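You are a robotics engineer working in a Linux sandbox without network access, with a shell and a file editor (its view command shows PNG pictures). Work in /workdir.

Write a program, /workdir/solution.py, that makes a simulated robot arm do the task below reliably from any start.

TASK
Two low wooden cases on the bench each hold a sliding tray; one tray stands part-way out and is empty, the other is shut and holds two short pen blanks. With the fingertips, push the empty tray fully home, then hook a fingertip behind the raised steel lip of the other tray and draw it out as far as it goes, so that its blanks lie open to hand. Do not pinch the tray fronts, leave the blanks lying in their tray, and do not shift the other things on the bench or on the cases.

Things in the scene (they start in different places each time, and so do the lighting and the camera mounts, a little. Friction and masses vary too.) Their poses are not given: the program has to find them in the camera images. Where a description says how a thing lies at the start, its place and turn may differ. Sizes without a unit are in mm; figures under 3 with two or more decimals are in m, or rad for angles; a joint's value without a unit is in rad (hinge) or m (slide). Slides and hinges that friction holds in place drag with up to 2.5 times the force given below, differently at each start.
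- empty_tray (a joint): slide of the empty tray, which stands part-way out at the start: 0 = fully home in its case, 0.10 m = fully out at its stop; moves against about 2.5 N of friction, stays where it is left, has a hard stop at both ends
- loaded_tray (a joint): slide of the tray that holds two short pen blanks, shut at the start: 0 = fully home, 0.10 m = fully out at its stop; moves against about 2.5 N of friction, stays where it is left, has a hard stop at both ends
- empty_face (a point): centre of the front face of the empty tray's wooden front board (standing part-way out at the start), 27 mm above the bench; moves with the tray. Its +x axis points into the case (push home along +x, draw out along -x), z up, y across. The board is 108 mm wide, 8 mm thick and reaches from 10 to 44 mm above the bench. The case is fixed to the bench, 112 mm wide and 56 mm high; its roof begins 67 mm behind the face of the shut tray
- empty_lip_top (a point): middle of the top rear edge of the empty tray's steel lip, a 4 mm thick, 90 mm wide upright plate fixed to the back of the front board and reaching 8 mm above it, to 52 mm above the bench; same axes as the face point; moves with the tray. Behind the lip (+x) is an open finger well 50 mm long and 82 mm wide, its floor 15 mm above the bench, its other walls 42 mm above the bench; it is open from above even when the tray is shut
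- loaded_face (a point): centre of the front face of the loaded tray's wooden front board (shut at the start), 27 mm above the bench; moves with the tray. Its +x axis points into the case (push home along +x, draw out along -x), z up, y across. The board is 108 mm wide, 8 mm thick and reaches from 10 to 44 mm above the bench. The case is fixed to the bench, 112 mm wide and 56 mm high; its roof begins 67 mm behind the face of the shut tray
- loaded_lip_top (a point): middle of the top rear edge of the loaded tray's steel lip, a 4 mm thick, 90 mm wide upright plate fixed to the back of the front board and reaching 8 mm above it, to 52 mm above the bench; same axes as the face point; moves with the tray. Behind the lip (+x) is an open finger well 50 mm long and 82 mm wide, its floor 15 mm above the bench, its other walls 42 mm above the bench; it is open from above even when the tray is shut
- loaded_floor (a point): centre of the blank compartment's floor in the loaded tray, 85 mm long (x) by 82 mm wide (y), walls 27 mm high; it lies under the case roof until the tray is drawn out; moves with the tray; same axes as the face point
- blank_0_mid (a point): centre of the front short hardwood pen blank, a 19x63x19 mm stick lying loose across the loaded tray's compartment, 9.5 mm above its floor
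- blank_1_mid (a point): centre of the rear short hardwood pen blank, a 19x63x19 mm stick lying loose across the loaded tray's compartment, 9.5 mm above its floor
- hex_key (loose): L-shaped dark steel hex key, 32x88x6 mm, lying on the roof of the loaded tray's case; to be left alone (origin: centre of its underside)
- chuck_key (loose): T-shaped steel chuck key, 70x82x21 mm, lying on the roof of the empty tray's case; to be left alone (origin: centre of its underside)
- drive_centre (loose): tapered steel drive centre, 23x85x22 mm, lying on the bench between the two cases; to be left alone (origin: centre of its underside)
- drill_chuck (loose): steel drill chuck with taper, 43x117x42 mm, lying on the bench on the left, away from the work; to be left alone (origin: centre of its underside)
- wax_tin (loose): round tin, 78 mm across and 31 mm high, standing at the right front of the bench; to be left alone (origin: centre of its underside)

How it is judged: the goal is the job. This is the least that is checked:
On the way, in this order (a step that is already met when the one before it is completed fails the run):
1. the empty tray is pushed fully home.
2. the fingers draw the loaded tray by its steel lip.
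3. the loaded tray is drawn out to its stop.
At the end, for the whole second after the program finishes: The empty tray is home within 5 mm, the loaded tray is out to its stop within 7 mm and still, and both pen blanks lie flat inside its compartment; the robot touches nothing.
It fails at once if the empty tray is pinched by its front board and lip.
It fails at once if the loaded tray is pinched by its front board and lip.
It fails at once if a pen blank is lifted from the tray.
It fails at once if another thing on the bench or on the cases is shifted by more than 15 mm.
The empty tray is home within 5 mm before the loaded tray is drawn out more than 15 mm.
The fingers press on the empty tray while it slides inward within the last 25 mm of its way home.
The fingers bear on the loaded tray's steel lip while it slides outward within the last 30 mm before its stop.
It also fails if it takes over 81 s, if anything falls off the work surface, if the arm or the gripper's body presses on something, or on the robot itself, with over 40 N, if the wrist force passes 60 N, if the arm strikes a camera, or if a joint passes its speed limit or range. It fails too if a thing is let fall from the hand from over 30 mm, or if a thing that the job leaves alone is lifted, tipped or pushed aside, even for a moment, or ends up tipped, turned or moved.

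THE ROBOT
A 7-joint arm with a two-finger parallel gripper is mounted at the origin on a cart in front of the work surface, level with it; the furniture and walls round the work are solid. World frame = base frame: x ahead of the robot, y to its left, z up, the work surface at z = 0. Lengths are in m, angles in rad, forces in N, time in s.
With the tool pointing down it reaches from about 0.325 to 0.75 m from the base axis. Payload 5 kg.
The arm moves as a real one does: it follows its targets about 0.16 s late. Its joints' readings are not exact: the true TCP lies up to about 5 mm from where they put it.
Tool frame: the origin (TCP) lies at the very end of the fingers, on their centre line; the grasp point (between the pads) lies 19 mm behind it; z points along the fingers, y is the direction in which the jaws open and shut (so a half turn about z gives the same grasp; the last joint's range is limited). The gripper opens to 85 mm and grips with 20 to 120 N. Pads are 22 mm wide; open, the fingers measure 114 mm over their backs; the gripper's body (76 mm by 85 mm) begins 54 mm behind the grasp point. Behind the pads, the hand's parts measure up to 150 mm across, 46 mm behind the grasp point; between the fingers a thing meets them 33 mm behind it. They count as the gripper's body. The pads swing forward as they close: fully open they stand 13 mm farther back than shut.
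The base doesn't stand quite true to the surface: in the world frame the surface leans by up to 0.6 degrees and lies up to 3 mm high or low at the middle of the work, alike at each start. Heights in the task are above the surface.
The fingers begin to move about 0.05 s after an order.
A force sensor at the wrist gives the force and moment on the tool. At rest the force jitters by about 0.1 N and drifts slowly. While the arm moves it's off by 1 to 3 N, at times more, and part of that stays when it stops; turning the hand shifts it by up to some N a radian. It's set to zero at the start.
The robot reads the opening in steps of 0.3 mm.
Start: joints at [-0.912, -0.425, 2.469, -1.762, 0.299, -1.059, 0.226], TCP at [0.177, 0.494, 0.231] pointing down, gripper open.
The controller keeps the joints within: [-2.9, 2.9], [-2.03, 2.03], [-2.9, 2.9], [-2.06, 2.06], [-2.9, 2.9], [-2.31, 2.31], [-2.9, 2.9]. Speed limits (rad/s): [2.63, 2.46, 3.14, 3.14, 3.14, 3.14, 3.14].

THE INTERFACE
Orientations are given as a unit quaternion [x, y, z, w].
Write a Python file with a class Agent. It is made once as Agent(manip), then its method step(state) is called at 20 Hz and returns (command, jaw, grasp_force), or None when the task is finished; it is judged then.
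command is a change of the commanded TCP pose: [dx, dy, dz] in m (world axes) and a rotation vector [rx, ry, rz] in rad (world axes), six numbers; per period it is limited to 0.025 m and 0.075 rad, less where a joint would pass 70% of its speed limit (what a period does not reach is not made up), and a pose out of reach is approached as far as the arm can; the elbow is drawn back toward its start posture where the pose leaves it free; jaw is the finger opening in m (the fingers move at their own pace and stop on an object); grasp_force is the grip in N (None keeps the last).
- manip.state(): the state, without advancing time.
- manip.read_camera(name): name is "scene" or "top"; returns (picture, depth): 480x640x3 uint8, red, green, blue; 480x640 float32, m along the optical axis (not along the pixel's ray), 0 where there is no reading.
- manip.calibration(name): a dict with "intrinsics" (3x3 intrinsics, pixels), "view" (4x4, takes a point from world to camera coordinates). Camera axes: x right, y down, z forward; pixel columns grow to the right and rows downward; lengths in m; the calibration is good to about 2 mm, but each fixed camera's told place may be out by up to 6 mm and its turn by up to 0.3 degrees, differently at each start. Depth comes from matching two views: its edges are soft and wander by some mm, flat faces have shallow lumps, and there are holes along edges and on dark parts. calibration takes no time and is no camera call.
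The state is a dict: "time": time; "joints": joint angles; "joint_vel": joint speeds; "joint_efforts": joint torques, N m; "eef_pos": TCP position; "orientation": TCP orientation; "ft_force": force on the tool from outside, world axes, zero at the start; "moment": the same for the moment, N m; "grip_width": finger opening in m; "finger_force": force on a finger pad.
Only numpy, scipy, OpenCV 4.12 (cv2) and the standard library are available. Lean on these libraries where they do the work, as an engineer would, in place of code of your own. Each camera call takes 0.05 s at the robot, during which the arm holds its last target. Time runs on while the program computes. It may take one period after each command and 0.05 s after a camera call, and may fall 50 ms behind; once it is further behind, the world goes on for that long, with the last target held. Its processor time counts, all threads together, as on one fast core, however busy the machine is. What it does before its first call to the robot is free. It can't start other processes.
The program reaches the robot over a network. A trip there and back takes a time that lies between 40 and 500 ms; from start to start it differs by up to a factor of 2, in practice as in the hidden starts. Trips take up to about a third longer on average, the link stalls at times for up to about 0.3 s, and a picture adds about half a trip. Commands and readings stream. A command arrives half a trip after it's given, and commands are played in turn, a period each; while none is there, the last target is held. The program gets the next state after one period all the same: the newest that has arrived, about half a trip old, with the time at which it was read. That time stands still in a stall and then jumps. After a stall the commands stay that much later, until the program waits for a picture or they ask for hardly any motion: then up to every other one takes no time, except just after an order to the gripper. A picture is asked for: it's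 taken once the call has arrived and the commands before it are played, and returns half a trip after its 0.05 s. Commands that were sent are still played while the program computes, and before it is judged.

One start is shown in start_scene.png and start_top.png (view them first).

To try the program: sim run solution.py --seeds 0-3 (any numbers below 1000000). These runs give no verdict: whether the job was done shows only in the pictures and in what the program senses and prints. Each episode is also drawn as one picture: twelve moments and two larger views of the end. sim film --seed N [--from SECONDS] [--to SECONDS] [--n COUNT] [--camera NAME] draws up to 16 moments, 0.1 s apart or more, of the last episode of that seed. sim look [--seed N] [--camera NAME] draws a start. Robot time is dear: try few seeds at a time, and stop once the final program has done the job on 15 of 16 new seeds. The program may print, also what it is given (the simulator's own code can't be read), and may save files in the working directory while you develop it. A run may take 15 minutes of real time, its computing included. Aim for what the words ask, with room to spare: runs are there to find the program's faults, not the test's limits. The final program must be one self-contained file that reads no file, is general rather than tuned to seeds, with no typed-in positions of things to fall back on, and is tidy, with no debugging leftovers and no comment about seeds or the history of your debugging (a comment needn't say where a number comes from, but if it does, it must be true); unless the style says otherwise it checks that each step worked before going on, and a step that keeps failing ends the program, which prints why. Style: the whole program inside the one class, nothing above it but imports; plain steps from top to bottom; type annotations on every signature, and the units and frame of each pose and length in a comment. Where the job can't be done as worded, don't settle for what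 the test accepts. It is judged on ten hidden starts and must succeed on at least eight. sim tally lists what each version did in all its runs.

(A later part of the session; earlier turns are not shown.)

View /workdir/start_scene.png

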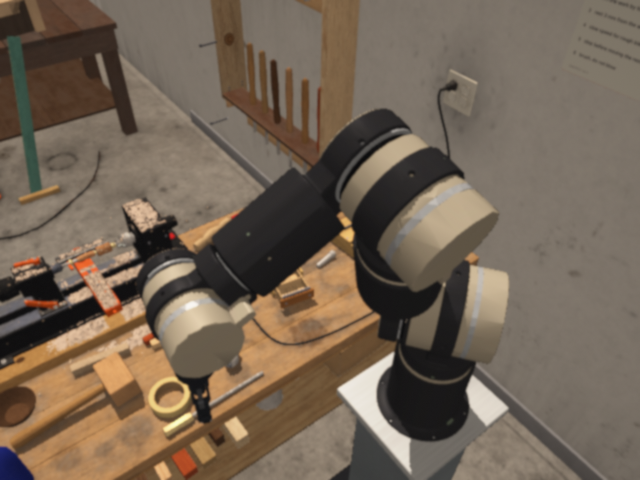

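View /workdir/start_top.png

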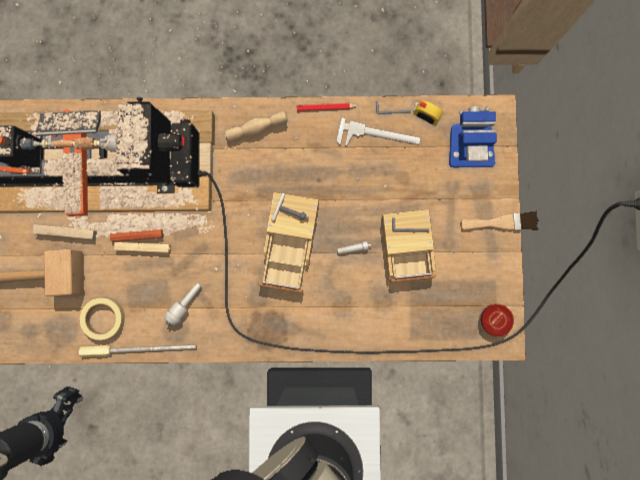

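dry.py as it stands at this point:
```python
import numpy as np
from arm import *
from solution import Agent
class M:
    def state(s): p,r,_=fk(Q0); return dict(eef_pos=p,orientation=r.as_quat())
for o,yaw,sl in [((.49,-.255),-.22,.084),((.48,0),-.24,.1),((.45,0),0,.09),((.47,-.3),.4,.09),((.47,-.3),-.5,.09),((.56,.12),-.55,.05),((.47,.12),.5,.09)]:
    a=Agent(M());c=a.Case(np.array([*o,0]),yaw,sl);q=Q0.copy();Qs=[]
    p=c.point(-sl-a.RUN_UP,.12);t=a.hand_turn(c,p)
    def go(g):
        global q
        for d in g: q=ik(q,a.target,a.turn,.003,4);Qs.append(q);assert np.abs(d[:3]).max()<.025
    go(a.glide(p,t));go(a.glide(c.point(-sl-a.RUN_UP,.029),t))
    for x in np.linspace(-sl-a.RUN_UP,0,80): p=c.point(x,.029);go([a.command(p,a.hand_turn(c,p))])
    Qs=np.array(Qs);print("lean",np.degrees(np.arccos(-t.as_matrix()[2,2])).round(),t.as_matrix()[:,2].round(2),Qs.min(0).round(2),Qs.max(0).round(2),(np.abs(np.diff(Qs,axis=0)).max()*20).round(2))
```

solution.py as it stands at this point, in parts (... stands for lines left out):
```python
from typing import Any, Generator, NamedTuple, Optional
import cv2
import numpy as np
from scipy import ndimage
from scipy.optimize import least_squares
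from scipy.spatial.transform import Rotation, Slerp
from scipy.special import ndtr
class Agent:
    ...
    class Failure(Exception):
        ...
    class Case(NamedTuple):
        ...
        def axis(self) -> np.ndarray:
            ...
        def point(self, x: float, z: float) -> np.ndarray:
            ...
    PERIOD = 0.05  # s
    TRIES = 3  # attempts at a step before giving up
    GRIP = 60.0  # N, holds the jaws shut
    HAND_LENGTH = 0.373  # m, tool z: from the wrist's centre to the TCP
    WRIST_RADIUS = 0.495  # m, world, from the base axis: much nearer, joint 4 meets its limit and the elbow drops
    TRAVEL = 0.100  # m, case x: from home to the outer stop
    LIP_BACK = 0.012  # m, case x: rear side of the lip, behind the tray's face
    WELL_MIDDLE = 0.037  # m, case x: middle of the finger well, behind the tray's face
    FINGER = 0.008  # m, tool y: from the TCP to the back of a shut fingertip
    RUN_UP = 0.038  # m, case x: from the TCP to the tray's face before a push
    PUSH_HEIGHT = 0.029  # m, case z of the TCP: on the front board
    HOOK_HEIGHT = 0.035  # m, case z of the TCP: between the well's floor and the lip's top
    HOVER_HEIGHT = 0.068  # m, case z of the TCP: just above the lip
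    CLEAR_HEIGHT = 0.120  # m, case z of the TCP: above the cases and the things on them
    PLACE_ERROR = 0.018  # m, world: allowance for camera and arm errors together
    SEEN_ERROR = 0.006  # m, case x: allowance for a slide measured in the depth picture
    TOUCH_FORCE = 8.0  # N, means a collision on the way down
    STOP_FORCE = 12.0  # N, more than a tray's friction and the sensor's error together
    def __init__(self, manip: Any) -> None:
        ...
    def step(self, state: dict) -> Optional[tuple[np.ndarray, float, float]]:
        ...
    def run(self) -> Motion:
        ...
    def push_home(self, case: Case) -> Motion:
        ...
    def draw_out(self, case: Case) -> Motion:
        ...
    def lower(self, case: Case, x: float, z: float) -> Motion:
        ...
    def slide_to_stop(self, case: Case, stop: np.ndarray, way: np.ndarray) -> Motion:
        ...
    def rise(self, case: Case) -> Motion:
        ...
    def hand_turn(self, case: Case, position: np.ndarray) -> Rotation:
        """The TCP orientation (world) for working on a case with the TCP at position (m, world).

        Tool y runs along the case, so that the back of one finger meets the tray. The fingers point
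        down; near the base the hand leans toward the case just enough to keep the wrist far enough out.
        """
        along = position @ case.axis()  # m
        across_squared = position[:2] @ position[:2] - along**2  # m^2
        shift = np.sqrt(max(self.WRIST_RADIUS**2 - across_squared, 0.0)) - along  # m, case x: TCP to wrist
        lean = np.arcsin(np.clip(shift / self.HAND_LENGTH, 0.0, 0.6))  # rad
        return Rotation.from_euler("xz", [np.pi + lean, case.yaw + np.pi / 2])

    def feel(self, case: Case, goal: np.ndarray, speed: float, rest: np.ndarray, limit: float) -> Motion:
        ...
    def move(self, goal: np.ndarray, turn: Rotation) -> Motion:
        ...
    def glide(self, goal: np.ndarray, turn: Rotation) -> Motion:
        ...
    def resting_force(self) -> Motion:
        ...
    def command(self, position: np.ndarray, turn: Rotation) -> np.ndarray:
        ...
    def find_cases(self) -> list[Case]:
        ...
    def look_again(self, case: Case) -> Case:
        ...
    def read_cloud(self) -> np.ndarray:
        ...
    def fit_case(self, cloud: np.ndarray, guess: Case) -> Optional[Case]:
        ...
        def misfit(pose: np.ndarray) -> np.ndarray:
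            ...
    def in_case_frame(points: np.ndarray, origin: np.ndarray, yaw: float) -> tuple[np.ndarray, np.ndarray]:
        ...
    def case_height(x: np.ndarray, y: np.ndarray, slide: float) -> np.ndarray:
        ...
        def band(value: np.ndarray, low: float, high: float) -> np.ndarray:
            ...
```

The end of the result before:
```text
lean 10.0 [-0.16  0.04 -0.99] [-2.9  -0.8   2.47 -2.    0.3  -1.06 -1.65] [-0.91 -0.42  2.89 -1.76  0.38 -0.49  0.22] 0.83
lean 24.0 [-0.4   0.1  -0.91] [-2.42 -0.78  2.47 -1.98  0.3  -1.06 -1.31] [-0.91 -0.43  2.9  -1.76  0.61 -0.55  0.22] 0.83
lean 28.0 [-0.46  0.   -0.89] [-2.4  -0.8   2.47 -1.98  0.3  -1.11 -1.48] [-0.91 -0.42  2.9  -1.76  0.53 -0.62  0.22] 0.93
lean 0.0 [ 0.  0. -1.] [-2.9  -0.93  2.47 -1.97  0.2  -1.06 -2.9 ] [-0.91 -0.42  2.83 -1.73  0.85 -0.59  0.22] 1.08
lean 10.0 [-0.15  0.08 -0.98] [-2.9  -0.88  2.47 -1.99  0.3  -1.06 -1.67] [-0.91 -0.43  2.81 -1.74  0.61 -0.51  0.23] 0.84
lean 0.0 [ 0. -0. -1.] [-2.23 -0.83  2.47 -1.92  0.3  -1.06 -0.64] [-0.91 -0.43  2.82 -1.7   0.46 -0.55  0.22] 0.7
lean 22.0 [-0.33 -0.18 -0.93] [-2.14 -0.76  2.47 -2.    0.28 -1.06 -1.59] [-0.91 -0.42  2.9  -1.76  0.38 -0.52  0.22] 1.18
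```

```bash
cd /workdir; python3 - <<'E'
s=open("solution.py").read()
s=s.replace('''        return Rotation.from_euler("xz", [np.pi + lean, case.yaw + np.pi / 2])
''','''        # For a case turned far to the left, the other finger leads, which keeps the last joint in its range.
        spin = np.pi if case.yaw - np.arctan2(case.origin[1], case.origin[0]) > 0.6 else 0.0  # rad, about tool z
        return Rotation.from_euler("zxz", [spin, np.pi + lean, case.yaw + np.pi / 2])
''')
open("solution.py","w").write(s)
E
python3 dry.py; cat solution.py wrap.txt > dev.py && sim run dev.py --seeds 0
cat > plot.py <<'E'
import numpy as np,sys
L=np.load(f"data/log_{sys.argv[1]}.npy")
np.set_printoptions(suppress=True,linewidth=200)
t0,t1,n=(float(x) for x in sys.argv[2:5])
for l in L[(L[:,0]>=t0)&(L[:,0]<=t1)][::int(n)]: print("%5.2f"%l[0],(l[1:4]*1000).round(1),((l[4:7]-l[1:4])*1000).round(1),l[7:10].round(1),round(l[10]*1000,1),l[11:].round(2))
E
```

```text
lean 10.0 [-0.16  0.04 -0.99] [-2.9  -0.8   2.47 -2.    0.3  -1.06 -1.65] [-0.91 -0.42  2.89 -1.76  0.38 -0.49  0.22] 0.83
lean 24.0 [-0.4   0.1  -0.91] [-2.42 -0.78  2.47 -1.98  0.3  -1.06 -1.31] [-0.91 -0.43  2.9  -1.76  0.61 -0.55  0.22] 0.83
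lean 28.0 [-0.46  0.   -0.89] [-2.4  -0.8   2.47 -1.98  0.3  -1.11 -1.48] [-0.91 -0.42  2.9  -1.76  0.53 -0.62  0.22] 0.93
lean 0.0 [ 0.  0. -1.] [-2.9  -1.07  2.31 -1.94  0.3  -1.06 -0.04] [-0.91 -0.43  2.47 -1.7   1.08 -0.68  0.23] 0.72
lean 10.0 [-0.15  0.08 -0.98] [-2.9  -0.88  2.47 -1.99  0.3  -1.06 -1.67] [-0.91 -0.43  2.81 -1.74  0.61 -0.51  0.23] 0.84
lean 0.0 [ 0. -0. -1.] [-2.23 -0.83  2.47 -1.92  0.3  -1.06 -0.64] [-0.91 -0.43  2.82 -1.7   0.46 -0.55  0.22] 0.7
lean 22.0 [-0.33 -0.18 -0.93] [-2.14 -0.76  2.47 -2.    0.28 -1.06 -1.59] [-0.91 -0.42  2.9  -1.76  0.38 -0.52  0.22] 1.18
seed 0: ran (43.77 s, 1.04 s of it while the program computed)
  peaks (forces smoothed over 0.04 s; joint_speed as a share of its limit): {'wrist_N': 28.73, 'joint_speed': 0.32}
  printed:
    log 088502
     t0.0 fit ([0.4898, -0.2552, 0.0], -12.9, 83.6)
     t0.0 fit ([0.4805, -0.0024, 0.0], -13.6, 0.8)
     t0.0 fit None
     t16.2 stop past expected mm -12.1
     t21.0 fit ([0.4883, -0.2547, 0.0], -13.3, 0.6)
     t37.6 stop past expected mm -8.8
     t41.6 fit ([0.4813, -0.0019, 0.0], -13.7, 102.5)
    Done: the empty tray is home and the loaded tray is out at its stop.
seed 0 drawn, picture: /workdir/pics/film_7_0.png
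1 run
```

View /workdir/pics/film_7_0.png

```bash
cd /workdir; python3 plot.py 088502 4.5 17.5 3; echo; python3 plot.py 088502 24 39 3
```

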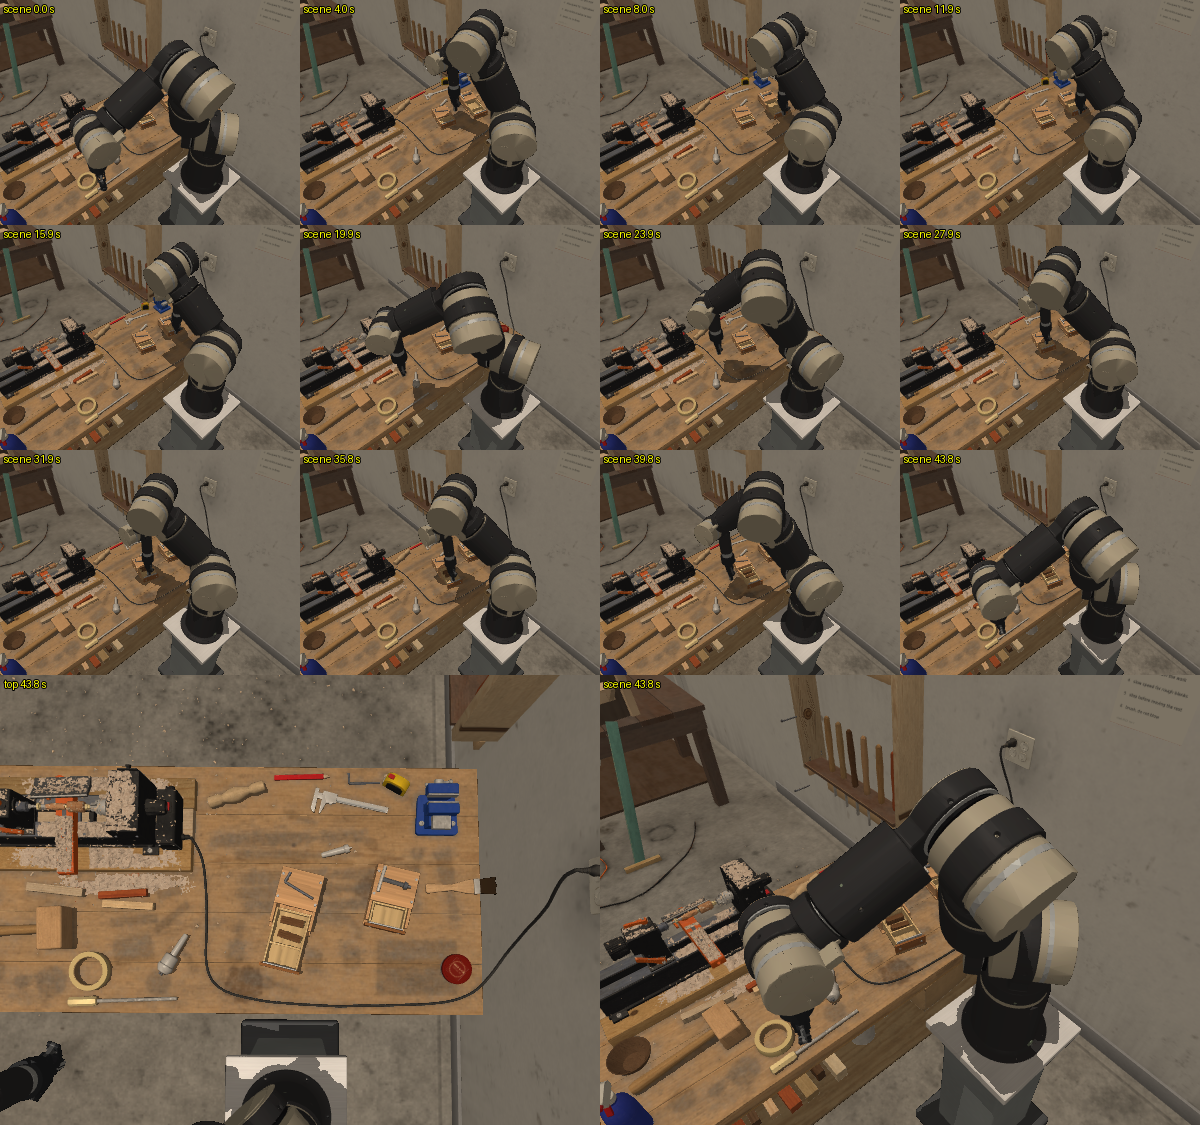

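```text
 4.50 [ 406.6 -170.2  128.7] [-35.1 -57.4  -8.7] [-0.1 -0.1 -0.6] 0.0 [-2.64 -0.5   2.71 -1.96  0.33 -0.89 -1.45]
 4.68 [ 390.3 -199.1  124.7] [-19.  -28.9  -4.7] [-0.6 -1.4  0.4] 0.0 [-2.71 -0.51  2.72 -1.97  0.32 -0.88 -1.52]
 4.82 [ 381.1 -213.8  122.6] [ -9.8 -14.3  -2.6] [-0.2 -0.4 -0.3] 0.0 [-2.74 -0.52  2.72 -1.98  0.32 -0.88 -1.55]
 4.95 [ 375.1 -222.6  121.1] [-3.8 -5.5 -1.1] [-0.1 -0.  -0.1] 0.0 [-2.76 -0.52  2.73 -1.98  0.31 -0.87 -1.57]
 5.13 [ 372.  -227.   120.3] [-0.7 -1.1 -3.8] [-0.5 -0.2 -0.3] 0.0 [-2.77 -0.52  2.73 -1.98  0.31 -0.87 -1.58]
 5.28 [ 371.9 -227.1  120.2] [ -0.7  -0.9 -19.5] [-0.1  0.  -0. ] 0.0 [-2.77 -0.52  2.73 -1.98  0.31 -0.87 -1.59]
 5.43 [ 371.8 -227.3  120.2] [ -0.5  -0.8 -39.2] [-0.2  0.1 -0.1] 0.0 [-2.77 -0.52  2.73 -1.98  0.31 -0.87 -1.59]
 5.58 [ 372.  -227.9  119.6] [ -0.7  -0.1 -50.7] [-0.3  0.   0.5] 0.0 [-2.77 -0.52  2.73 -1.98  0.31 -0.87 -1.59]
 5.74 [ 373.3 -227.3  109.8] [ -2.   -0.7 -41.8] [ 0.3 -0.3  1.2] 0.0 [-2.79 -0.54  2.74 -1.99  0.32 -0.84 -1.6 ]
 5.86 [ 372.1 -227.6   95.2] [ -0.8  -0.4 -27.2] [ 0.  -0.3  0.1] 0.0 [-2.8  -0.58  2.76 -1.99  0.34 -0.81 -1.61]
 6.03 [ 368.7 -229.    75.2] [ 2.6  1.  -7.2] [-0.2  0.3  0.1] 0.0 [-2.81 -0.63  2.77 -1.99  0.37 -0.76 -1.63]
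 6.18 [ 368.8 -228.8   67.7] [2.4 0.8 0.3] [-0.3  0.  -0.1] 0.0 [-2.82 -0.65  2.77 -1.99  0.38 -0.75 -1.65]
 6.34 [ 371.5 -227.9   68.9] [-0.3 -0.1 -0.9] [-0.3 -0.   0.1] 0.0 [-2.81 -0.64  2.77 -1.99  0.39 -0.74 -1.65]
 6.47 [ 372.5 -227.7   69.6] [-1.2 -0.4 -1.6] [-0.3  0.2  0.2] 0.0 [-2.81 -0.64  2.76 -1.99  0.39 -0.74 -1.66]
 6.63 [ 371.8 -227.7   68.7] [-0.6 -0.3 -3. ] [-0.3  0.1  0. ] 0.0 [-2.81 -0.65  2.76 -1.99  0.4  -0.74 -1.66]
 6.78 [ 371.1 -228.    68. ] [ 0.1 -0.  -4.5] [-0.3  0.1 -0.1] 0.0 [-2.81 -0.65  2.76 -1.99  0.4  -0.74 -1.67]
 6.93 [ 371.2 -228.1   68. ] [ 0.1  0.1 -6.7] [-0.2  0.2  0.1] 0.0 [-2.8  -0.65  2.75 -1.99  0.4  -0.74 -1.67]
 7.05 [ 371.2 -227.8   67.8] [ 0.1 -0.2 -8.8] [-0.1 -0.1  0.2] 0.0 [-2.8  -0.65  2.75 -1.99  0.41 -0.74 -1.67]
 7.23 [ 371.2 -227.7   65.2] [ 0.  -0.3 -8.5] [-0.1  0.5 -0. ] 0.0 [-2.8  -0.66  2.75 -1.99  0.41 -0.74 -1.68]
 7.38 [ 371.1 -227.6   62.8] [ 0.1 -0.4 -8.3] [0.1 0.1 0. ] 0.0 [-2.8  -0.67  2.75 -1.99  0.42 -0.73 -1.68]
 7.54 [ 371.4 -227.6   60.5] [-0.1 -0.4 -8.2] [0.1 0.4 0.1] 0.0 [-2.8  -0.67  2.75 -1.99  0.43 -0.73 -1.69]
 7.68 [ 371.4 -228.    58.6] [-0.1  0.  -8.6] [-0.4  0.1  0.1] 0.0 [-2.81 -0.68  2.75 -1.99  0.43 -0.72 -1.69]
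 7.83 [ 371.3 -228.4   56.4] [-0.   0.4 -8.6] [-0.1  0.2  0.1] 0.0 [-2.81 -0.68  2.75 -1.99  0.44 -0.72 -1.7 ]
 7.96 [ 371.3 -228.2   54.3] [-0.   0.1 -8.8] [-0.2  0.1 -0. ] 0.0 [-2.81 -0.69  2.75 -1.99  0.44 -0.72 -1.7 ]
 8.12 [ 371.3 -228.    51.8] [-0.   0.  -8.6] [-0.3  0.1  0.2] 0.0 [-2.81 -0.7   2.75 -1.99  0.44 -0.71 -1.71]
 8.28 [ 371.3 -228.    49.4] [-0.1 -0.  -8.4] [-0.1  0.1  0. ] 0.0 [-2.81 -0.7   2.75 -1.99  0.45 -0.7  -1.71]
 8.43 [ 371.3 -228.    47.3] [-0.1 -0.  -8.6] [-0.2 -0.1  0.2] 0.0 [-2.81 -0.71  2.76 -1.99  0.45 -0.7  -1.72]
 8.58 [ 371.3 -228.    44.9] [-0.  -0.1 -8.4] [-0.1  0.2 -0.1] 0.0 [-2.81 -0.71  2.76 -1.99  0.46 -0.7  -1.72]
 8.73 [ 371.3 -228.    42.7] [-0.  -0.1 -8.4] [0.1 0.1 0.3] 0.0 [-2.81 -0.72  2.76 -1.99  0.46 -0.69 -1.72]
 8.88 [ 371.3 -228.    40.6] [-0.1 -0.1 -8.6] [-0.2  0.  -0.2] 0.0 [-2.82 -0.73  2.76 -1.99  0.47 -0.69 -1.73]
 9.03 [ 371.3 -228.    38.3] [-0.1 -0.1 -8.5] [-0.2 -0.1  0.4] 0.0 [-2.82 -0.73  2.76 -1.99  0.47 -0.68 -1.73]
 9.18 [ 371.3 -228.    36. ] [-0.  -0.1 -7. ] [-0.2 -0.   0.1] 0.0 [-2.82 -0.74  2.76 -1.99  0.48 -0.68 -1.73]
 9.33 [ 371.3 -228.    33.7] [-0.1 -0.1 -4.7] [-0.   0.1  0. ] 0.0 [-2.82 -0.74  2.77 -1.99  0.48 -0.67 -1.74]
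 9.45 [ 371.3 -228.    31.9] [-0.1 -0.1 -2.9] [-0.1  0.1  0.2] 0.0 [-2.82 -0.75  2.77 -1.99  0.48 -0.67 -1.74]
 9.63 [ 371.1 -228.    29.5] [ 0.2 -0.  -0.5] [ 0.1 -0.   0. ] 0.0 [-2.82 -0.75  2.77 -1.99  0.49 -0.66 -1.74]
 9.78 [ 371.1 -228.    29. ] [ 0.2 -0.1 -0. ] [-0.2 -0.1  0. ] 0.0 [-2.82 -0.75  2.77 -1.99  0.49 -0.66 -1.75]
 9.89 [ 371.2 -227.8   29. ] [ 3.1 -0.9  0. ] [-0.3 -0.1  0. ] 0.0 [-2.82 -0.75  2.77 -1.99  0.49 -0.66 -1.75]
10.07 [ 371.2 -228.    29.1] [ 7.4 -1.7 -0.1] [-0.3  0.   0.2] 0.0 [-2.82 -0.75  2.77 -1.99  0.49 -0.66 -1.75]
10.23 [ 371.4 -228.2   29.2] [11.6 -2.5 -0.2] [-0.3  0.1  0.1] 0.0 [-2.82 -0.75  2.77 -1.99  0.49 -0.66 -1.75]
10.36 [ 372.2 -228.2   29.2] [15.1 -3.5 -0.2] [-0.2 -0.2  0.1] 0.0 [-2.82 -0.75  2.77 -1.99  0.49 -0.66 -1.75]
10.53 [ 375.8 -229.1   28.9] [15.9 -3.6  0.1] [-0.2  0.   0.2] 0.0 [-2.82 -0.75  2.77 -1.99  0.49 -0.65 -1.75]
10.68 [ 379.9 -230.    29. ] [16.3 -3.7  0. ] [-0.1 -0.1  0.5] 0.0 [-2.82 -0.75  2.76 -1.99  0.49 -0.64 -1.75]
10.83 [ 384.5 -231.    29.2] [16.  -3.8 -0.2] [-0.4 -0.2 -0.2] 0.0 [-2.82 -0.75  2.76 -1.99  0.5  -0.63 -1.75]
10.95 [ 387.8 -231.7   29.2] [17.1 -4.  -0.2] [-5.7  1.2 -1.2] -0.0 [-2.82 -0.75  2.76 -1.99  0.5  -0.63 -1.76]
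11.12 [ 392.1 -232.8   29. ] [17.2 -4.  -0. ] [-5.1  1.6 -1.7] -0.0 [-2.82 -0.75  2.76 -1.99  0.5  -0.62 -1.76]
11.28 [ 397.2 -234.    29. ] [16.4 -3.8 -0. ] [-5.2  1.1 -3.8] -0.0 [-2.82 -0.75  2.76 -1.98  0.5  -0.6  -1.76]
11.44 [ 402.1 -235.1   29.1] [16.  -3.7 -0.1] [-5.   0.3 -4.5] -0.0 [-2.82 -0.74  2.76 -1.98  0.51 -0.59 -1.76]
11.58 [ 406.3 -236.    29.1] [16.1 -3.8 -0.1] [-5.3  0.2 -4.4] -0.0 [-2.82 -0.74  2.76 -1.98  0.51 -0.58 -1.76]
11.71 [ 410.  -236.8   29.1] [16.8 -4.  -0.1] [-5.3 -0.4 -3.6] -0.0 [-2.82 -0.74  2.76 -1.98  0.51 -0.57 -1.76]
11.88 [ 415.2 -237.9   29.2] [16.  -3.9 -0.2] [-5.4 -0.5 -4.3] -0.0 [-2.82 -0.74  2.76 -1.98  0.51 -0.56 -1.77]
12.03 [ 419.4 -238.8   29.2] [16.2 -4.  -0.2] [-5.2 -0.4 -4.7] -0.0 [-2.82 -0.74  2.76 -1.98  0.52 -0.55 -1.77]
12.18 [ 424.2 -239.9   29.3] [15.8 -3.9 -0.3] [-4.6  1.7 -4.6] -0.0 [-2.82 -0.74  2.76 -1.98  0.52 -0.54 -1.77]
12.33 [ 428.5 -241.    29.2] [15.9 -3.8 -0.2] [-4.6  2.1 -4.3] -0.0 [-2.82 -0.74  2.76 -1.98  0.52 -0.53 -1.77]
12.48 [ 433.1 -241.7   29.6] [15.6 -4.1 -0.6] [-6.  -1.1 -3.8] -0.0 [-2.82 -0.74  2.76 -1.97  0.52 -0.52 -1.78]
12.64 [ 438.6 -242.7   29.7] [14.6 -4.1 -0.7] [-5.9 -1.8 -0.4] -0.0 [-2.83 -0.75  2.76 -1.96  0.52 -0.53 -1.78]
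12.78 [ 442.5 -243.6   29.5] [15.  -4.2 -0.5] [-5.2 -0.2  4.5] -0.0 [-2.83 -0.75  2.76 -1.95  0.52 -0.54 -1.78]
12.90 [ 446.1 -244.4   29.5] [15.8 -4.4 -0.5] [-5.4 -1.   4.2] -0.0 [-2.83 -0.76  2.76 -1.93  0.52 -0.55 -1.77]
13.08 [ 451.5 -245.7   29.5] [13.  -3.8 -0.5] [-5.  -1.2  3.5] -0.0 [-2.83 -0.77  2.76 -1.91  0.52 -0.56 -1.77]
13.22 [ 455.4 -246.6   29.5] [ 9.1 -2.8 -0.5] [-5.6 -1.5  3.8] -0.0 [-2.84 -0.77  2.75 -1.9   0.52 -0.57 -1.77]
13.38 [ 460.  -247.7   29.5] [ 4.4 -1.8 -0.5] [-5.5 -1.3  3.6] -0.0 [-2.84 -0.78  2.75 -1.88  0.52 -0.58 -1.77]
13.53 [ 464.3 -248.7   29.4] [ 0.6 -0.8 -0.4] [-4.8  0.8  4.5] -0.0 [-2.84 -0.79  2.75 -1.87  0.52 -0.58 -1.77]
13.67 [ 464.8 -248.9   29. ] [ 0.6 -0.7 -0. ] [-3.6  1.7  3.8] -0.0 [-2.84 -0.79  2.75 -1.86  0.52 -0.59 -1.77]
13.83 [ 464.8 -249.    29.2] [ 1.2 -0.8 -0.2] [-3.1  2.9 -0.3] -0.0 [-2.84 -0.79  2.75 -1.86  0.52 -0.59 -1.77]
13.98 [ 464.8 -249.    29.3] [ 1.8 -0.9 -0.3] [-4.2  2.8 -3.6] -0.0 [-2.84 -0.79  2.75 -1.86  0.51 -0.59 -1.77]
14.13 [ 465.3 -249.1   29.3] [ 1.9 -0.9 -0.3] [-4.1  3.7 -3. ] -0.0 [-2.84 -0.79  2.75 -1.86  0.51 -0.59 -1.77]
14.28 [ 465.8 -249.3   29.2] [ 1.9 -0.9 -0.2] [-4.   4.1 -0.1] -0.0 [-2.84 -0.79  2.75 -1.86  0.51 -0.59 -1.77]
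14.41 [ 466.3 -249.4   29.2] [ 2.  -0.9 -0.2] [-4.   3.9 -1.3] -0.0 [-2.84 -0.79  2.75 -1.86  0.51 -0.59 -1.77]
14.58 [ 467.  -249.5   29.2] [ 1.9 -0.9 -0.2] [-4.   4.  -1.3] -0.0 [-2.84 -0.79  2.75 -1.85  0.51 -0.6  -1.77]
14.73 [ 467.6 -249.7   29.2] [ 1.9 -0.9 -0.2] [-4.1  3.9 -1.1] -0.0 [-2.84 -0.8   2.75 -1.85  0.51 -0.6  -1.77]
14.88 [ 468.2 -249.8   29.2] [ 1.9 -0.9 -0.2] [-4.2  3.8 -1.2] -0.0 [-2.84 -0.8   2.75 -1.85  0.51 -0.6  -1.77]
15.03 [ 468.7 -249.9   29.2] [ 1.9 -0.9 -0.2] [-4.1  3.8 -1.1] -0.0 [-2.84 -0.8   2.74 -1.85  0.51 -0.6  -1.77]
15.18 [ 469.3 -250.1   29.2] [ 1.9 -0.9 -0.2] [-4.2  4.  -1. ] -0.0 [-2.84 -0.8   2.74 -1.85  0.51 -0.6  -1.77]
15.33 [ 469.9 -250.2   29.2] [ 1.9 -0.9 -0.2] [-4.1  3.9 -1.1] -0.0 [-2.84 -0.8   2.74 -1.84  0.51 -0.6  -1.77]
15.49 [ 470.2 -250.3   29.2] [ 2.3 -1.  -0.2] [-7.2  5.   1.4] -0.0 [-2.84 -0.8   2.74 -1.84  0.51 -0.6  -1.77]
15.62 [ 470.2 -250.3   29.1] [ 2.8 -1.1 -0.1] [-9.7  6.1  4. ] -0.0 [-2.84 -0.8   2.74 -1.84  0.51 -0.61 -1.77]
15.78 [ 470.3 -250.3   29.1] [ 1.2 -0.7 -0.1] [-13.2   7.7   7. ] -0.0 [-2.84 -0.8   2.74 -1.84  0.51 -0.61 -1.77]
15.92 [ 470.4 -250.3   29.1] [-5.8  1.1  0. ] [-16.3   9.   10. ] -0.0 [-2.84 -0.8   2.74 -1.84  0.51 -0.61 -1.77]
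16.08 [ 470.5 -250.4   29. ] [-11.4   2.6   0.1] [-20.   10.5  13.3] -0.0 [-2.84 -0.8   2.74 -1.83  0.51 -0.61 -1.77]
16.23 [ 470.5 -250.4   29. ] [-11.9   2.8   4.1] [-20.3  12.4  16.7] -0.0 [-2.85 -0.81  2.74 -1.83  0.51 -0.61 -1.77]
16.39 [ 468.7 -251.9   28.8] [-10.1   4.3  23.1] [-0.1 -0.6  0. ] -0.0 [-2.84 -0.8   2.74 -1.85  0.51 -0.6  -1.77]
16.53 [ 462.4 -250.3   29.3] [-3.8  2.7 50. ] [-0.6  0.2  0.1] 0.0 [-2.84 -0.79  2.74 -1.87  0.52 -0.59 -1.77]
16.64 [ 460.5 -248.2   30.3] [-1.9  0.5 74.6] [-0.2  0.3 -0. ] 0.0 [-2.84 -0.78  2.74 -1.88  0.52 -0.58 -1.77]
16.83 [ 457.4 -247.7   38.3] [ 1.2  0.1 80.7] [-0.1  0.3 -0.8] 0.0 [-2.82 -0.77  2.73 -1.88  0.51 -0.6  -1.77]
16.98 [ 457.5 -248.6   60.5] [ 1.9  2.4 59.7] [ 0.2 -0.  -0.1] 0.0 [-2.8  -0.72  2.69 -1.89  0.49 -0.65 -1.76]
17.09 [ 458.5 -247.7   81.2] [ 5.1  9.5 40.1] [ 0.1 -0.3  0.7] 0.0 [-2.78 -0.68  2.66 -1.88  0.48 -0.69 -1.74]
17.27 [ 460.8 -246.6  111.1] [10.1 23.  12.2] [ 0.1 -0.1  0.7] 0.0 [-2.75 -0.63  2.62 -1.88  0.45 -0.75 -1.73]
17.43 [ 460.9 -246.1  120.2] [19.8 44.   6.1] [-0.2  0.   0.1] 0.0 [-2.73 -0.61  2.6  -1.87  0.44 -0.77 -1.72]

24.04 [475.3 187.1 155.4] [  29.2 -164.3  -29.9] [-1.1  0.9 -0.3] 0.0 [-1.81 -0.51  2.56 -1.89  0.37 -0.84 -0.74]
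24.06 [477.1 181.9 154.4] [  27.2 -177.9  -32.3] [-0.5  0.7 -1. ] 0.0 [-1.82 -0.51  2.56 -1.9   0.37 -0.84 -0.75]
24.35 [498.2  97.2 139.2] [   5.7 -103.5  -18.8] [-0.4 -0.3  1.1] 0.0 [-2.02 -0.53  2.61 -1.92  0.37 -0.79 -0.93]
24.48 [502.2  64.9 133.5] [  1.6 -73.2 -13.5] [-0.5 -1.3 -0.2] 0.0 [-2.09 -0.53  2.63 -1.93  0.37 -0.78 -0.99]
24.66 [504.3  37.3 128.6] [ -0.4 -45.5  -8.6] [-0.3  0.9  0.4] 0.0 [-2.16 -0.54  2.64 -1.93  0.37 -0.76 -1.05]
24.80 [504.7  16.5 124.8] [ -0.8 -24.8  -4.8] [-0.8 -0.2  0.1] 0.0 [-2.2  -0.54  2.65 -1.94  0.37 -0.75 -1.09]
24.94 [504.4   0.3 122.1] [-0.5 -8.6 -2.1] [-0.1  0.1 -0.4] 0.0 [-2.24 -0.55  2.65 -1.94  0.37 -0.74 -1.13]
25.10 [504.   -7.  120.5] [-0.1 -1.3 -1.4] [-0.2 -0.2 -0.2] 0.0 [-2.25 -0.55  2.66 -1.94  0.37 -0.74 -1.15]
25.22 [503.8  -6.9 120.1] [  0.1  -1.3 -13.1] [-0.1  0.1 -0. ] 0.0 [-2.25 -0.55  2.65 -1.94  0.37 -0.74 -1.15]
25.38 [504.   -7.4 120.2] [ -0.1  -0.8 -32.9] [-0.2  0.1  0. ] 0.0 [-2.25 -0.55  2.65 -1.94  0.38 -0.74 -1.16]
25.53 [504.   -7.8 120.2] [ -0.1  -0.5 -48.7] [-0.2  0.2  0.1] 0.0 [-2.25 -0.55  2.65 -1.94  0.38 -0.74 -1.16]
25.70 [503.9  -8.  120. ] [ -0.1  -0.2 -52. ] [-0.2  0.   0.3] 0.0 [-2.25 -0.56  2.65 -1.94  0.38 -0.74 -1.16]
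25.85 [505.3  -6.7 116.3] [ -1.4  -1.5 -48.3] [ 0.1 -0.3  0.9] 0.0 [-2.25 -0.56  2.65 -1.94  0.39 -0.73 -1.17]
25.99 [504.9  -6.2 102.1] [ -1.   -2.  -34.1] [-0.8  0.2  0.6] 0.0 [-2.27 -0.59  2.67 -1.95  0.41 -0.69 -1.18]
26.13 [503.1  -9.   82.5] [  0.8   0.7 -14.5] [ 0.3 -0.2 -0.6] 0.0 [-2.29 -0.63  2.7  -1.95  0.43 -0.65 -1.2 ]
26.30 [501.7 -11.2  68.1] [ 2.2  2.9 -0.1] [-0.1  0.1 -1. ] 0.0 [-2.31 -0.67  2.72 -1.95  0.44 -0.63 -1.21]
26.43 [503.1  -9.8  67.7] [0.8 1.6 0.3] [-0.  -0.2 -0.2] 0.0 [-2.31 -0.67  2.72 -1.95  0.45 -0.62 -1.21]
26.60 [504.6  -7.2  69.6] [-0.7 -1.1 -1.6] [-0.3  0.2  0.3] 0.0 [-2.31 -0.66  2.72 -1.95  0.45 -0.62 -1.21]
26.75 [504.4  -7.4  69.2] [-0.5 -0.9 -1.9] [-0.2 -0.2 -0.1] 0.0 [-2.31 -0.66  2.72 -1.95  0.45 -0.62 -1.22]
26.89 [503.8  -8.1  68.2] [ 0.  -0.1 -3.2] [-0.2  0.2 -0. ] 0.0 [-2.3  -0.66  2.72 -1.95  0.45 -0.62 -1.22]
26.92 [503.8  -8.2  68.1] [ 0.1 -0.  -5.3] [-0.2  0.1 -0.1] 0.0 [-2.3  -0.67  2.72 -1.95  0.46 -0.62 -1.22]
27.19 [504.   -8.3  68.2] [-0.1  0.  -7.7] [-0.3  0.   0.2] 0.0 [-2.3  -0.67  2.71 -1.95  0.46 -0.62 -1.22]
27.35 [504.1  -8.1  68.2] [-0.2 -0.1 -9.9] [-0.  0. -0.] 0.0 [-2.3  -0.67  2.71 -1.95  0.46 -0.62 -1.22]
27.50 [503.9  -8.   67. ] [  0.   -0.2 -11. ] [-0.   0.3  0.4] 0.0 [-2.3  -0.67  2.71 -1.95  0.46 -0.62 -1.23]
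27.63 [503.8  -7.8  64.7] [  0.1  -0.4 -10.9] [-0.3  0.3  0.3] 0.0 [-2.3  -0.68  2.72 -1.95  0.47 -0.61 -1.23]
27.80 [503.7  -8.2  62. ] [  0.2  -0.  -10.5] [-0.1  0.3  0.1] 0.0 [-2.31 -0.68  2.72 -1.95  0.47 -0.61 -1.23]
27.94 [503.9  -8.3  60. ] [  0.    0.1 -10.8] [-0.3 -0.2  0.1] 0.0 [-2.31 -0.69  2.72 -1.95  0.47 -0.6  -1.23]
28.10 [503.9  -8.2  57.7] [ -0.1  -0.1 -10.7] [0.  0.  0.2] 0.0 [-2.31 -0.69  2.73 -1.95  0.48 -0.6  -1.24]
28.25 [503.9  -8.2  55.4] [ -0.   -0.1 -10.7] [-0.3 -0.  -0.2] 0.0 [-2.31 -0.7   2.73 -1.95  0.48 -0.59 -1.24]
28.40 [503.9  -8.2  53.1] [ -0.   -0.  -10.6] [-0.2  0.   0.2] 0.0 [-2.32 -0.7   2.73 -1.95  0.48 -0.59 -1.24]
28.42 [503.9  -8.2  52.9] [ -0.   -0.  -12.6] [-0.5  0.1  0.3] 0.0 [-2.32 -0.7   2.73 -1.95  0.48 -0.59 -1.24]
28.70 [503.9  -8.2  48.7] [-0.1 -0.1 -9.5] [0.  0.1 0.3] 0.0 [-2.32 -0.71  2.74 -1.95  0.49 -0.58 -1.25]
28.84 [503.9  -8.2  46.6] [-0.  -0.1 -9.7] [-0.2 -0.  -0.1] 0.0 [-2.32 -0.71  2.74 -1.95  0.49 -0.57 -1.25]
29.00 [503.9  -8.2  44.4] [-0.  -0.  -9.4] [0.2 0.  0.4] 0.0 [-2.33 -0.72  2.74 -1.95  0.5  -0.57 -1.25]
29.14 [504.   -8.1  42.5] [-0.1 -0.1 -7.5] [ 0.2 -0.1  0.2] 0.0 [-2.33 -0.72  2.75 -1.95  0.5  -0.56 -1.25]
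29.28 [503.9  -8.2  40.5] [-0.  -0.  -5.5] [-0.4 -0.2 -0.1] 0.0 [-2.33 -0.73  2.75 -1.95  0.5  -0.56 -1.26]
29.42 [504.   -8.2  38.7] [-0.1 -0.  -3.7] [-0.1 -0.1  0.4] 0.0 [-2.33 -0.73  2.75 -1.95  0.5  -0.56 -1.26]
29.59 [503.9  -8.2  36.1] [-0.  -0.1 -1.1] [-0.5  0.3 -0. ] 0.0 [-2.33 -0.74  2.75 -1.95  0.51 -0.55 -1.26]
29.75 [503.7  -8.4  35. ] [ 0.2  0.2 -0. ] [-0.   0.3 -0. ] 0.0 [-2.34 -0.74  2.76 -1.95  0.51 -0.55 -1.26]
29.90 [503.7  -8.2  35. ] [-1.3  0.3  0. ] [-0.1  0.2 -0.2] 0.0 [-2.34 -0.74  2.76 -1.95  0.51 -0.55 -1.26]
30.05 [503.7  -8.1  35. ] [-5.7  1.3 -0. ] [-0.1  0.3 -0.1] 0.0 [-2.34 -0.74  2.76 -1.95  0.51 -0.55 -1.26]
30.15 [503.9  -8.3  35.1] [-10.2   2.6  -0.1] [-0.2  0.   0.2] 0.0 [-2.34 -0.74  2.75 -1.95  0.51 -0.55 -1.26]
30.36 [504.   -8.1  35.2] [-14.7   3.4  -0.2] [ 0.2  0.1 -0. ] 0.0 [-2.33 -0.74  2.75 -1.95  0.51 -0.55 -1.26]
30.48 [501.1  -7.8  34.8] [-16.2   4.1   0.2] [-0.3 -0.  -0. ] 0.0 [-2.33 -0.74  2.75 -1.96  0.51 -0.54 -1.26]
30.65 [499.6  -6.7  35.4] [-19.    4.1  -0.4] [ 5.6 -2.8 -5.2] -0.0 [-2.32 -0.73  2.75 -1.97  0.52 -0.54 -1.26]
30.80 [496.1  -5.8  35.5] [-19.9   4.2  -0.5] [ 5.  -3.8 -4.8] -0.0 [-2.32 -0.73  2.75 -1.98  0.52 -0.54 -1.26]
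30.92 [493.4  -5.   35.8] [-21.6   4.5  -0.8] [ 5.3 -4.6 -4.8] -0.0 [-2.32 -0.73  2.75 -1.98  0.52 -0.54 -1.27]
31.11 [487.4  -3.5  35.6] [-20.    4.1  -0.6] [ 5.7 -2.3  0.3] -0.0 [-2.32 -0.73  2.76 -1.98  0.52 -0.55 -1.27]
31.24 [483.3  -2.5  35.5] [-20.2   4.1  -0.5] [ 6.4 -0.  -1.5] -0.0 [-2.32 -0.72  2.76 -1.98  0.53 -0.56 -1.27]
31.40 [478.6  -1.3  35.4] [-19.9   4.   -0.4] [ 6.  -0.1 -5.1] -0.0 [-2.32 -0.72  2.76 -1.98  0.53 -0.58 -1.27]
31.54 [474.5  -0.3  35.4] [-20.2   4.1  -0.4] [ 6.4  0.3 -4.9] -0.0 [-2.32 -0.72  2.77 -1.97  0.53 -0.59 -1.27]
31.70 [469.9   0.8  35.3] [-19.9   4.   -0.3] [ 6.3  0.4 -5.4] -0.0 [-2.33 -0.72  2.77 -1.97  0.53 -0.6  -1.27]
31.81 [466.7   1.6  35.3] [-21.1   4.3  -0.3] [ 6.4  0.4 -5.3] -0.0 [-2.33 -0.72  2.77 -1.97  0.53 -0.61 -1.27]
31.98 [461.6   2.8  35.3] [-20.4   4.1  -0.3] [ 6.3  0.4 -5.5] -0.0 [-2.33 -0.72  2.78 -1.97  0.54 -0.62 -1.27]
32.15 [456.8   4.   35.3] [-19.9   4.   -0.3] [ 6.2  0.3 -5.3] -0.0 [-2.33 -0.72  2.78 -1.97  0.54 -0.63 -1.28]
32.29 [452.9   4.9  35.3] [-20.5   4.2  -0.3] [ 6.5 -0.1 -6. ] -0.0 [-2.34 -0.72  2.78 -1.97  0.54 -0.64 -1.28]
32.43 [449.    5.8  35.4] [-20.9   4.2  -0.4] [ 5.9 -1.1 -5.9] -0.0 [-2.34 -0.72  2.78 -1.97  0.55 -0.65 -1.28]
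32.58 [444.7   6.9  35.6] [-21.    4.2  -0.6] [ 5.9 -1.2 -5.9] -0.0 [-2.34 -0.72  2.79 -1.97  0.55 -0.66 -1.28]
32.75 [439.9   8.1  35.6] [-20.6   4.1  -0.6] [ 6.2 -1.2 -5.8] -0.0 [-2.34 -0.72  2.79 -1.97  0.55 -0.68 -1.28]
32.90 [435.6   9.2  35.6] [-20.6   4.1  -0.6] [ 6.2 -0.9 -6.3] -0.0 [-2.34 -0.72  2.79 -1.97  0.56 -0.69 -1.29]
33.02 [432.   10.1  35.6] [-21.4   4.2  -0.6] [ 6.1 -0.5 -6.2] -0.0 [-2.35 -0.72  2.79 -1.96  0.56 -0.7  -1.29]
33.19 [427.1  11.3  35.6] [-18.7   3.5  -0.6] [ 6.7 -0.3 -6. ] -0.0 [-2.35 -0.73  2.8  -1.96  0.56 -0.71 -1.29]
33.32 [423.5  12.2  35.5] [-15.1   2.6  -0.5] [ 6.4 -0.3 -6.1] -0.0 [-2.35 -0.73  2.8  -1.96  0.57 -0.72 -1.29]
33.48 [418.7  13.4  35.6] [-10.2   1.5  -0.6] [ 6.3  0.3 -4. ] -0.0 [-2.35 -0.73  2.8  -1.96  0.57 -0.73 -1.3 ]
33.63 [414.3  14.4  35.5] [-5.9  0.4 -0.5] [ 6.6 -0.  -4.3] -0.0 [-2.35 -0.73  2.81 -1.96  0.58 -0.74 -1.3 ]
33.80 [410.9  15.3  35.4] [-2.4 -0.4 -0.4] [ 6.6  1.  -2.7] -0.0 [-2.36 -0.73  2.81 -1.96  0.58 -0.75 -1.3 ]
33.95 [410.2  15.5  35.4] [-2.3 -0.5 -0.4] [ 6.1  0.4 -3. ] -0.0 [-2.36 -0.73  2.81 -1.96  0.58 -0.75 -1.3 ]
34.10 [410.   15.6  35.4] [-2.7 -0.4 -0.4] [ 5.9 -0.6 -3.6] -0.0 [-2.36 -0.73  2.81 -1.96  0.58 -0.75 -1.3 ]
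34.25 [409.8  15.6  35.4] [-3.1 -0.3 -0.4] [ 5.7 -1.1 -2.6] -0.0 [-2.36 -0.73  2.81 -1.96  0.58 -0.75 -1.3 ]
34.40 [409.4  15.7  35.4] [-3.3 -0.3 -0.4] [ 6.  -0.9 -2.8] -0.0 [-2.36 -0.73  2.81 -1.96  0.58 -0.75 -1.31]
34.53 [408.9  15.8  35.4] [-3.4 -0.3 -0.4] [ 5.7 -1.  -2.8] -0.0 [-2.36 -0.73  2.81 -1.96  0.58 -0.75 -1.31]
34.68 [408.3  16.   35.4] [-3.4 -0.3 -0.4] [ 5.9 -1.1 -3. ] -0.0 [-2.36 -0.73  2.81 -1.96  0.58 -0.75 -1.31]
34.83 [407.8  16.1  35.4] [-3.5 -0.3 -0.4] [ 5.9 -0.9 -3.3] -0.0 [-2.36 -0.73  2.81 -1.96  0.58 -0.75 -1.31]
35.00 [407.2  16.3  35.4] [-3.4 -0.3 -0.4] [ 5.8 -1.3 -4.5] -0.0 [-2.36 -0.73  2.81 -1.96  0.59 -0.76 -1.31]
35.15 [406.7  16.4  35.4] [-3.5 -0.3 -0.4] [ 5.9 -1.4 -5. ] -0.0 [-2.36 -0.73  2.81 -1.96  0.59 -0.76 -1.31]
35.27 [406.2  16.5  35.4] [-3.6 -0.3 -0.4] [ 5.6 -1.3 -4.9] -0.0 [-2.36 -0.73  2.81 -1.96  0.59 -0.76 -1.31]
35.46 [405.6  16.7  35.4] [-3.6 -0.3 -0.4] [ 5.8 -0.5 -4.8] -0.0 [-2.36 -0.74  2.81 -1.96  0.59 -0.76 -1.31]
35.60 [405.1  16.8  35.4] [-3.6 -0.2 -0.4] [ 6.  -0.2 -4.8] -0.0 [-2.36 -0.74  2.81 -1.96  0.59 -0.76 -1.31]
35.74 [404.6  16.9  35.4] [-3.7 -0.2 -0.4] [ 6.   0.1 -5. ] -0.0 [-2.36 -0.74  2.81 -1.96  0.59 -0.76 -1.31]
35.86 [404.2  16.9  35.5] [-3.9 -0.1 -0.5] [ 6.   0.5 -4.5] -0.0 [-2.36 -0.74  2.81 -1.96  0.59 -0.76 -1.31]
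36.03 [403.6  17.1  35.5] [-3.9 -0.1 -0.5] [ 6.1  0.6 -4.2] -0.0 [-2.36 -0.74  2.81 -1.96  0.59 -0.77 -1.31]
36.20 [402.9  17.3  35.5] [-3.8 -0.2 -0.5] [ 6.1  0.4 -4.6] -0.0 [-2.36 -0.74  2.81 -1.96  0.59 -0.77 -1.31]
36.36 [402.3  17.4  35.5] [-3.8 -0.2 -0.5] [ 6.1  0.6 -4.6] -0.0 [-2.36 -0.74  2.81 -1.96  0.59 -0.77 -1.31]
36.47 [401.9  17.5  35.5] [-4.  -0.1 -0.5] [ 6.2  0.7 -4.8] -0.0 [-2.36 -0.74  2.81 -1.96  0.59 -0.77 -1.31]
36.62 [401.3  17.7  35.5] [-3.9 -0.1 -0.5] [ 6.1  0.7 -4.9] -0.0 [-2.36 -0.74  2.81 -1.96  0.59 -0.77 -1.31]
36.77 [400.7  17.8  35.5] [-3.9 -0.1 -0.5] [ 6.1  0.9 -4.5] -0.0 [-2.36 -0.74  2.81 -1.96  0.59 -0.77 -1.31]
36.91 [400.2  17.9  35.5] [-4.  -0.1 -0.5] [ 6.4  0.7 -4.9] -0.0 [-2.36 -0.74  2.81 -1.96  0.59 -0.77 -1.31]
37.10 [399.9  18.   35.4] [-4.2 -0.1 -0.4] [ 9.7 -1.  -4.6] -0.0 [-2.36 -0.74  2.81 -1.96  0.6  -0.77 -1.32]
37.23 [399.8  18.1  35.4] [-2.4 -0.4 -0.4] [12.2 -2.1 -4.9] -0.0 [-2.36 -0.74  2.81 -1.95  0.6  -0.78 -1.32]
37.39 [399.7  18.1  35.4] [ 5.2 -1.7 -0.3] [15.6 -3.7 -5. ] -0.0 [-2.36 -0.74  2.81 -1.95  0.6  -0.78 -1.32]
37.55 [399.6  18.2  35.4] [11.4 -2.8 -0. ] [19.  -5.2 -5. ] -0.0 [-2.36 -0.74  2.81 -1.95  0.6  -0.78 -1.32]
37.70 [399.6  18.2  35.4] [11.9 -2.9  4.2] [19.6 -5.6 -4. ] -0.0 [-2.36 -0.74  2.81 -1.95  0.6  -0.78 -1.32]
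37.84 [400.7  17.7  35.3] [10.8 -2.5 24.1] [-0.6  0.1  0.3] -0.0 [-2.36 -0.74  2.81 -1.95  0.6  -0.77 -1.32]
37.99 [407.1  16.4  35.4] [ 4.4 -1.2 51.8] [ 0.2  0.2 -0.1] 0.0 [-2.35 -0.74  2.8  -1.96  0.59 -0.76 -1.31]
38.15 [410.7  15.8  36.6] [ 0.7 -0.6 74.2] [-0.3  0.2 -0.3] 0.0 [-2.35 -0.73  2.79 -1.96  0.59 -0.75 -1.31]
38.29 [409.9  13.7  45.4] [ 1.6  1.6 74.6] [-0.7  0.6 -1. ] 0.0 [-2.34 -0.72  2.78 -1.96  0.58 -0.77 -1.3 ]
38.45 [411.3  14.2  70.3] [ 1.   5.3 50.4] [0.2 0.3 0. ] 0.0 [-2.31 -0.66  2.74 -1.96  0.55 -0.82 -1.28]
38.60 [412.3  16.   98. ] [ 2.2 15.9 24.9] [-0.7  0.  -0.4] 0.0 [-2.27 -0.6   2.7  -1.96  0.53 -0.88 -1.25]
38.75 [413.4  17.8 116.9] [ 4.  34.7  9.5] [0.2 0.5 0.5] 0.0 [-2.25 -0.56  2.67 -1.96  0.51 -0.92 -1.24]
38.90 [412.4  17.9 120.5] [ 7.6 62.6 10.7] [-0.2 -0.3  0.4] 0.0 [-2.24 -0.55  2.66 -1.95  0.5  -0.93 -1.23]
```

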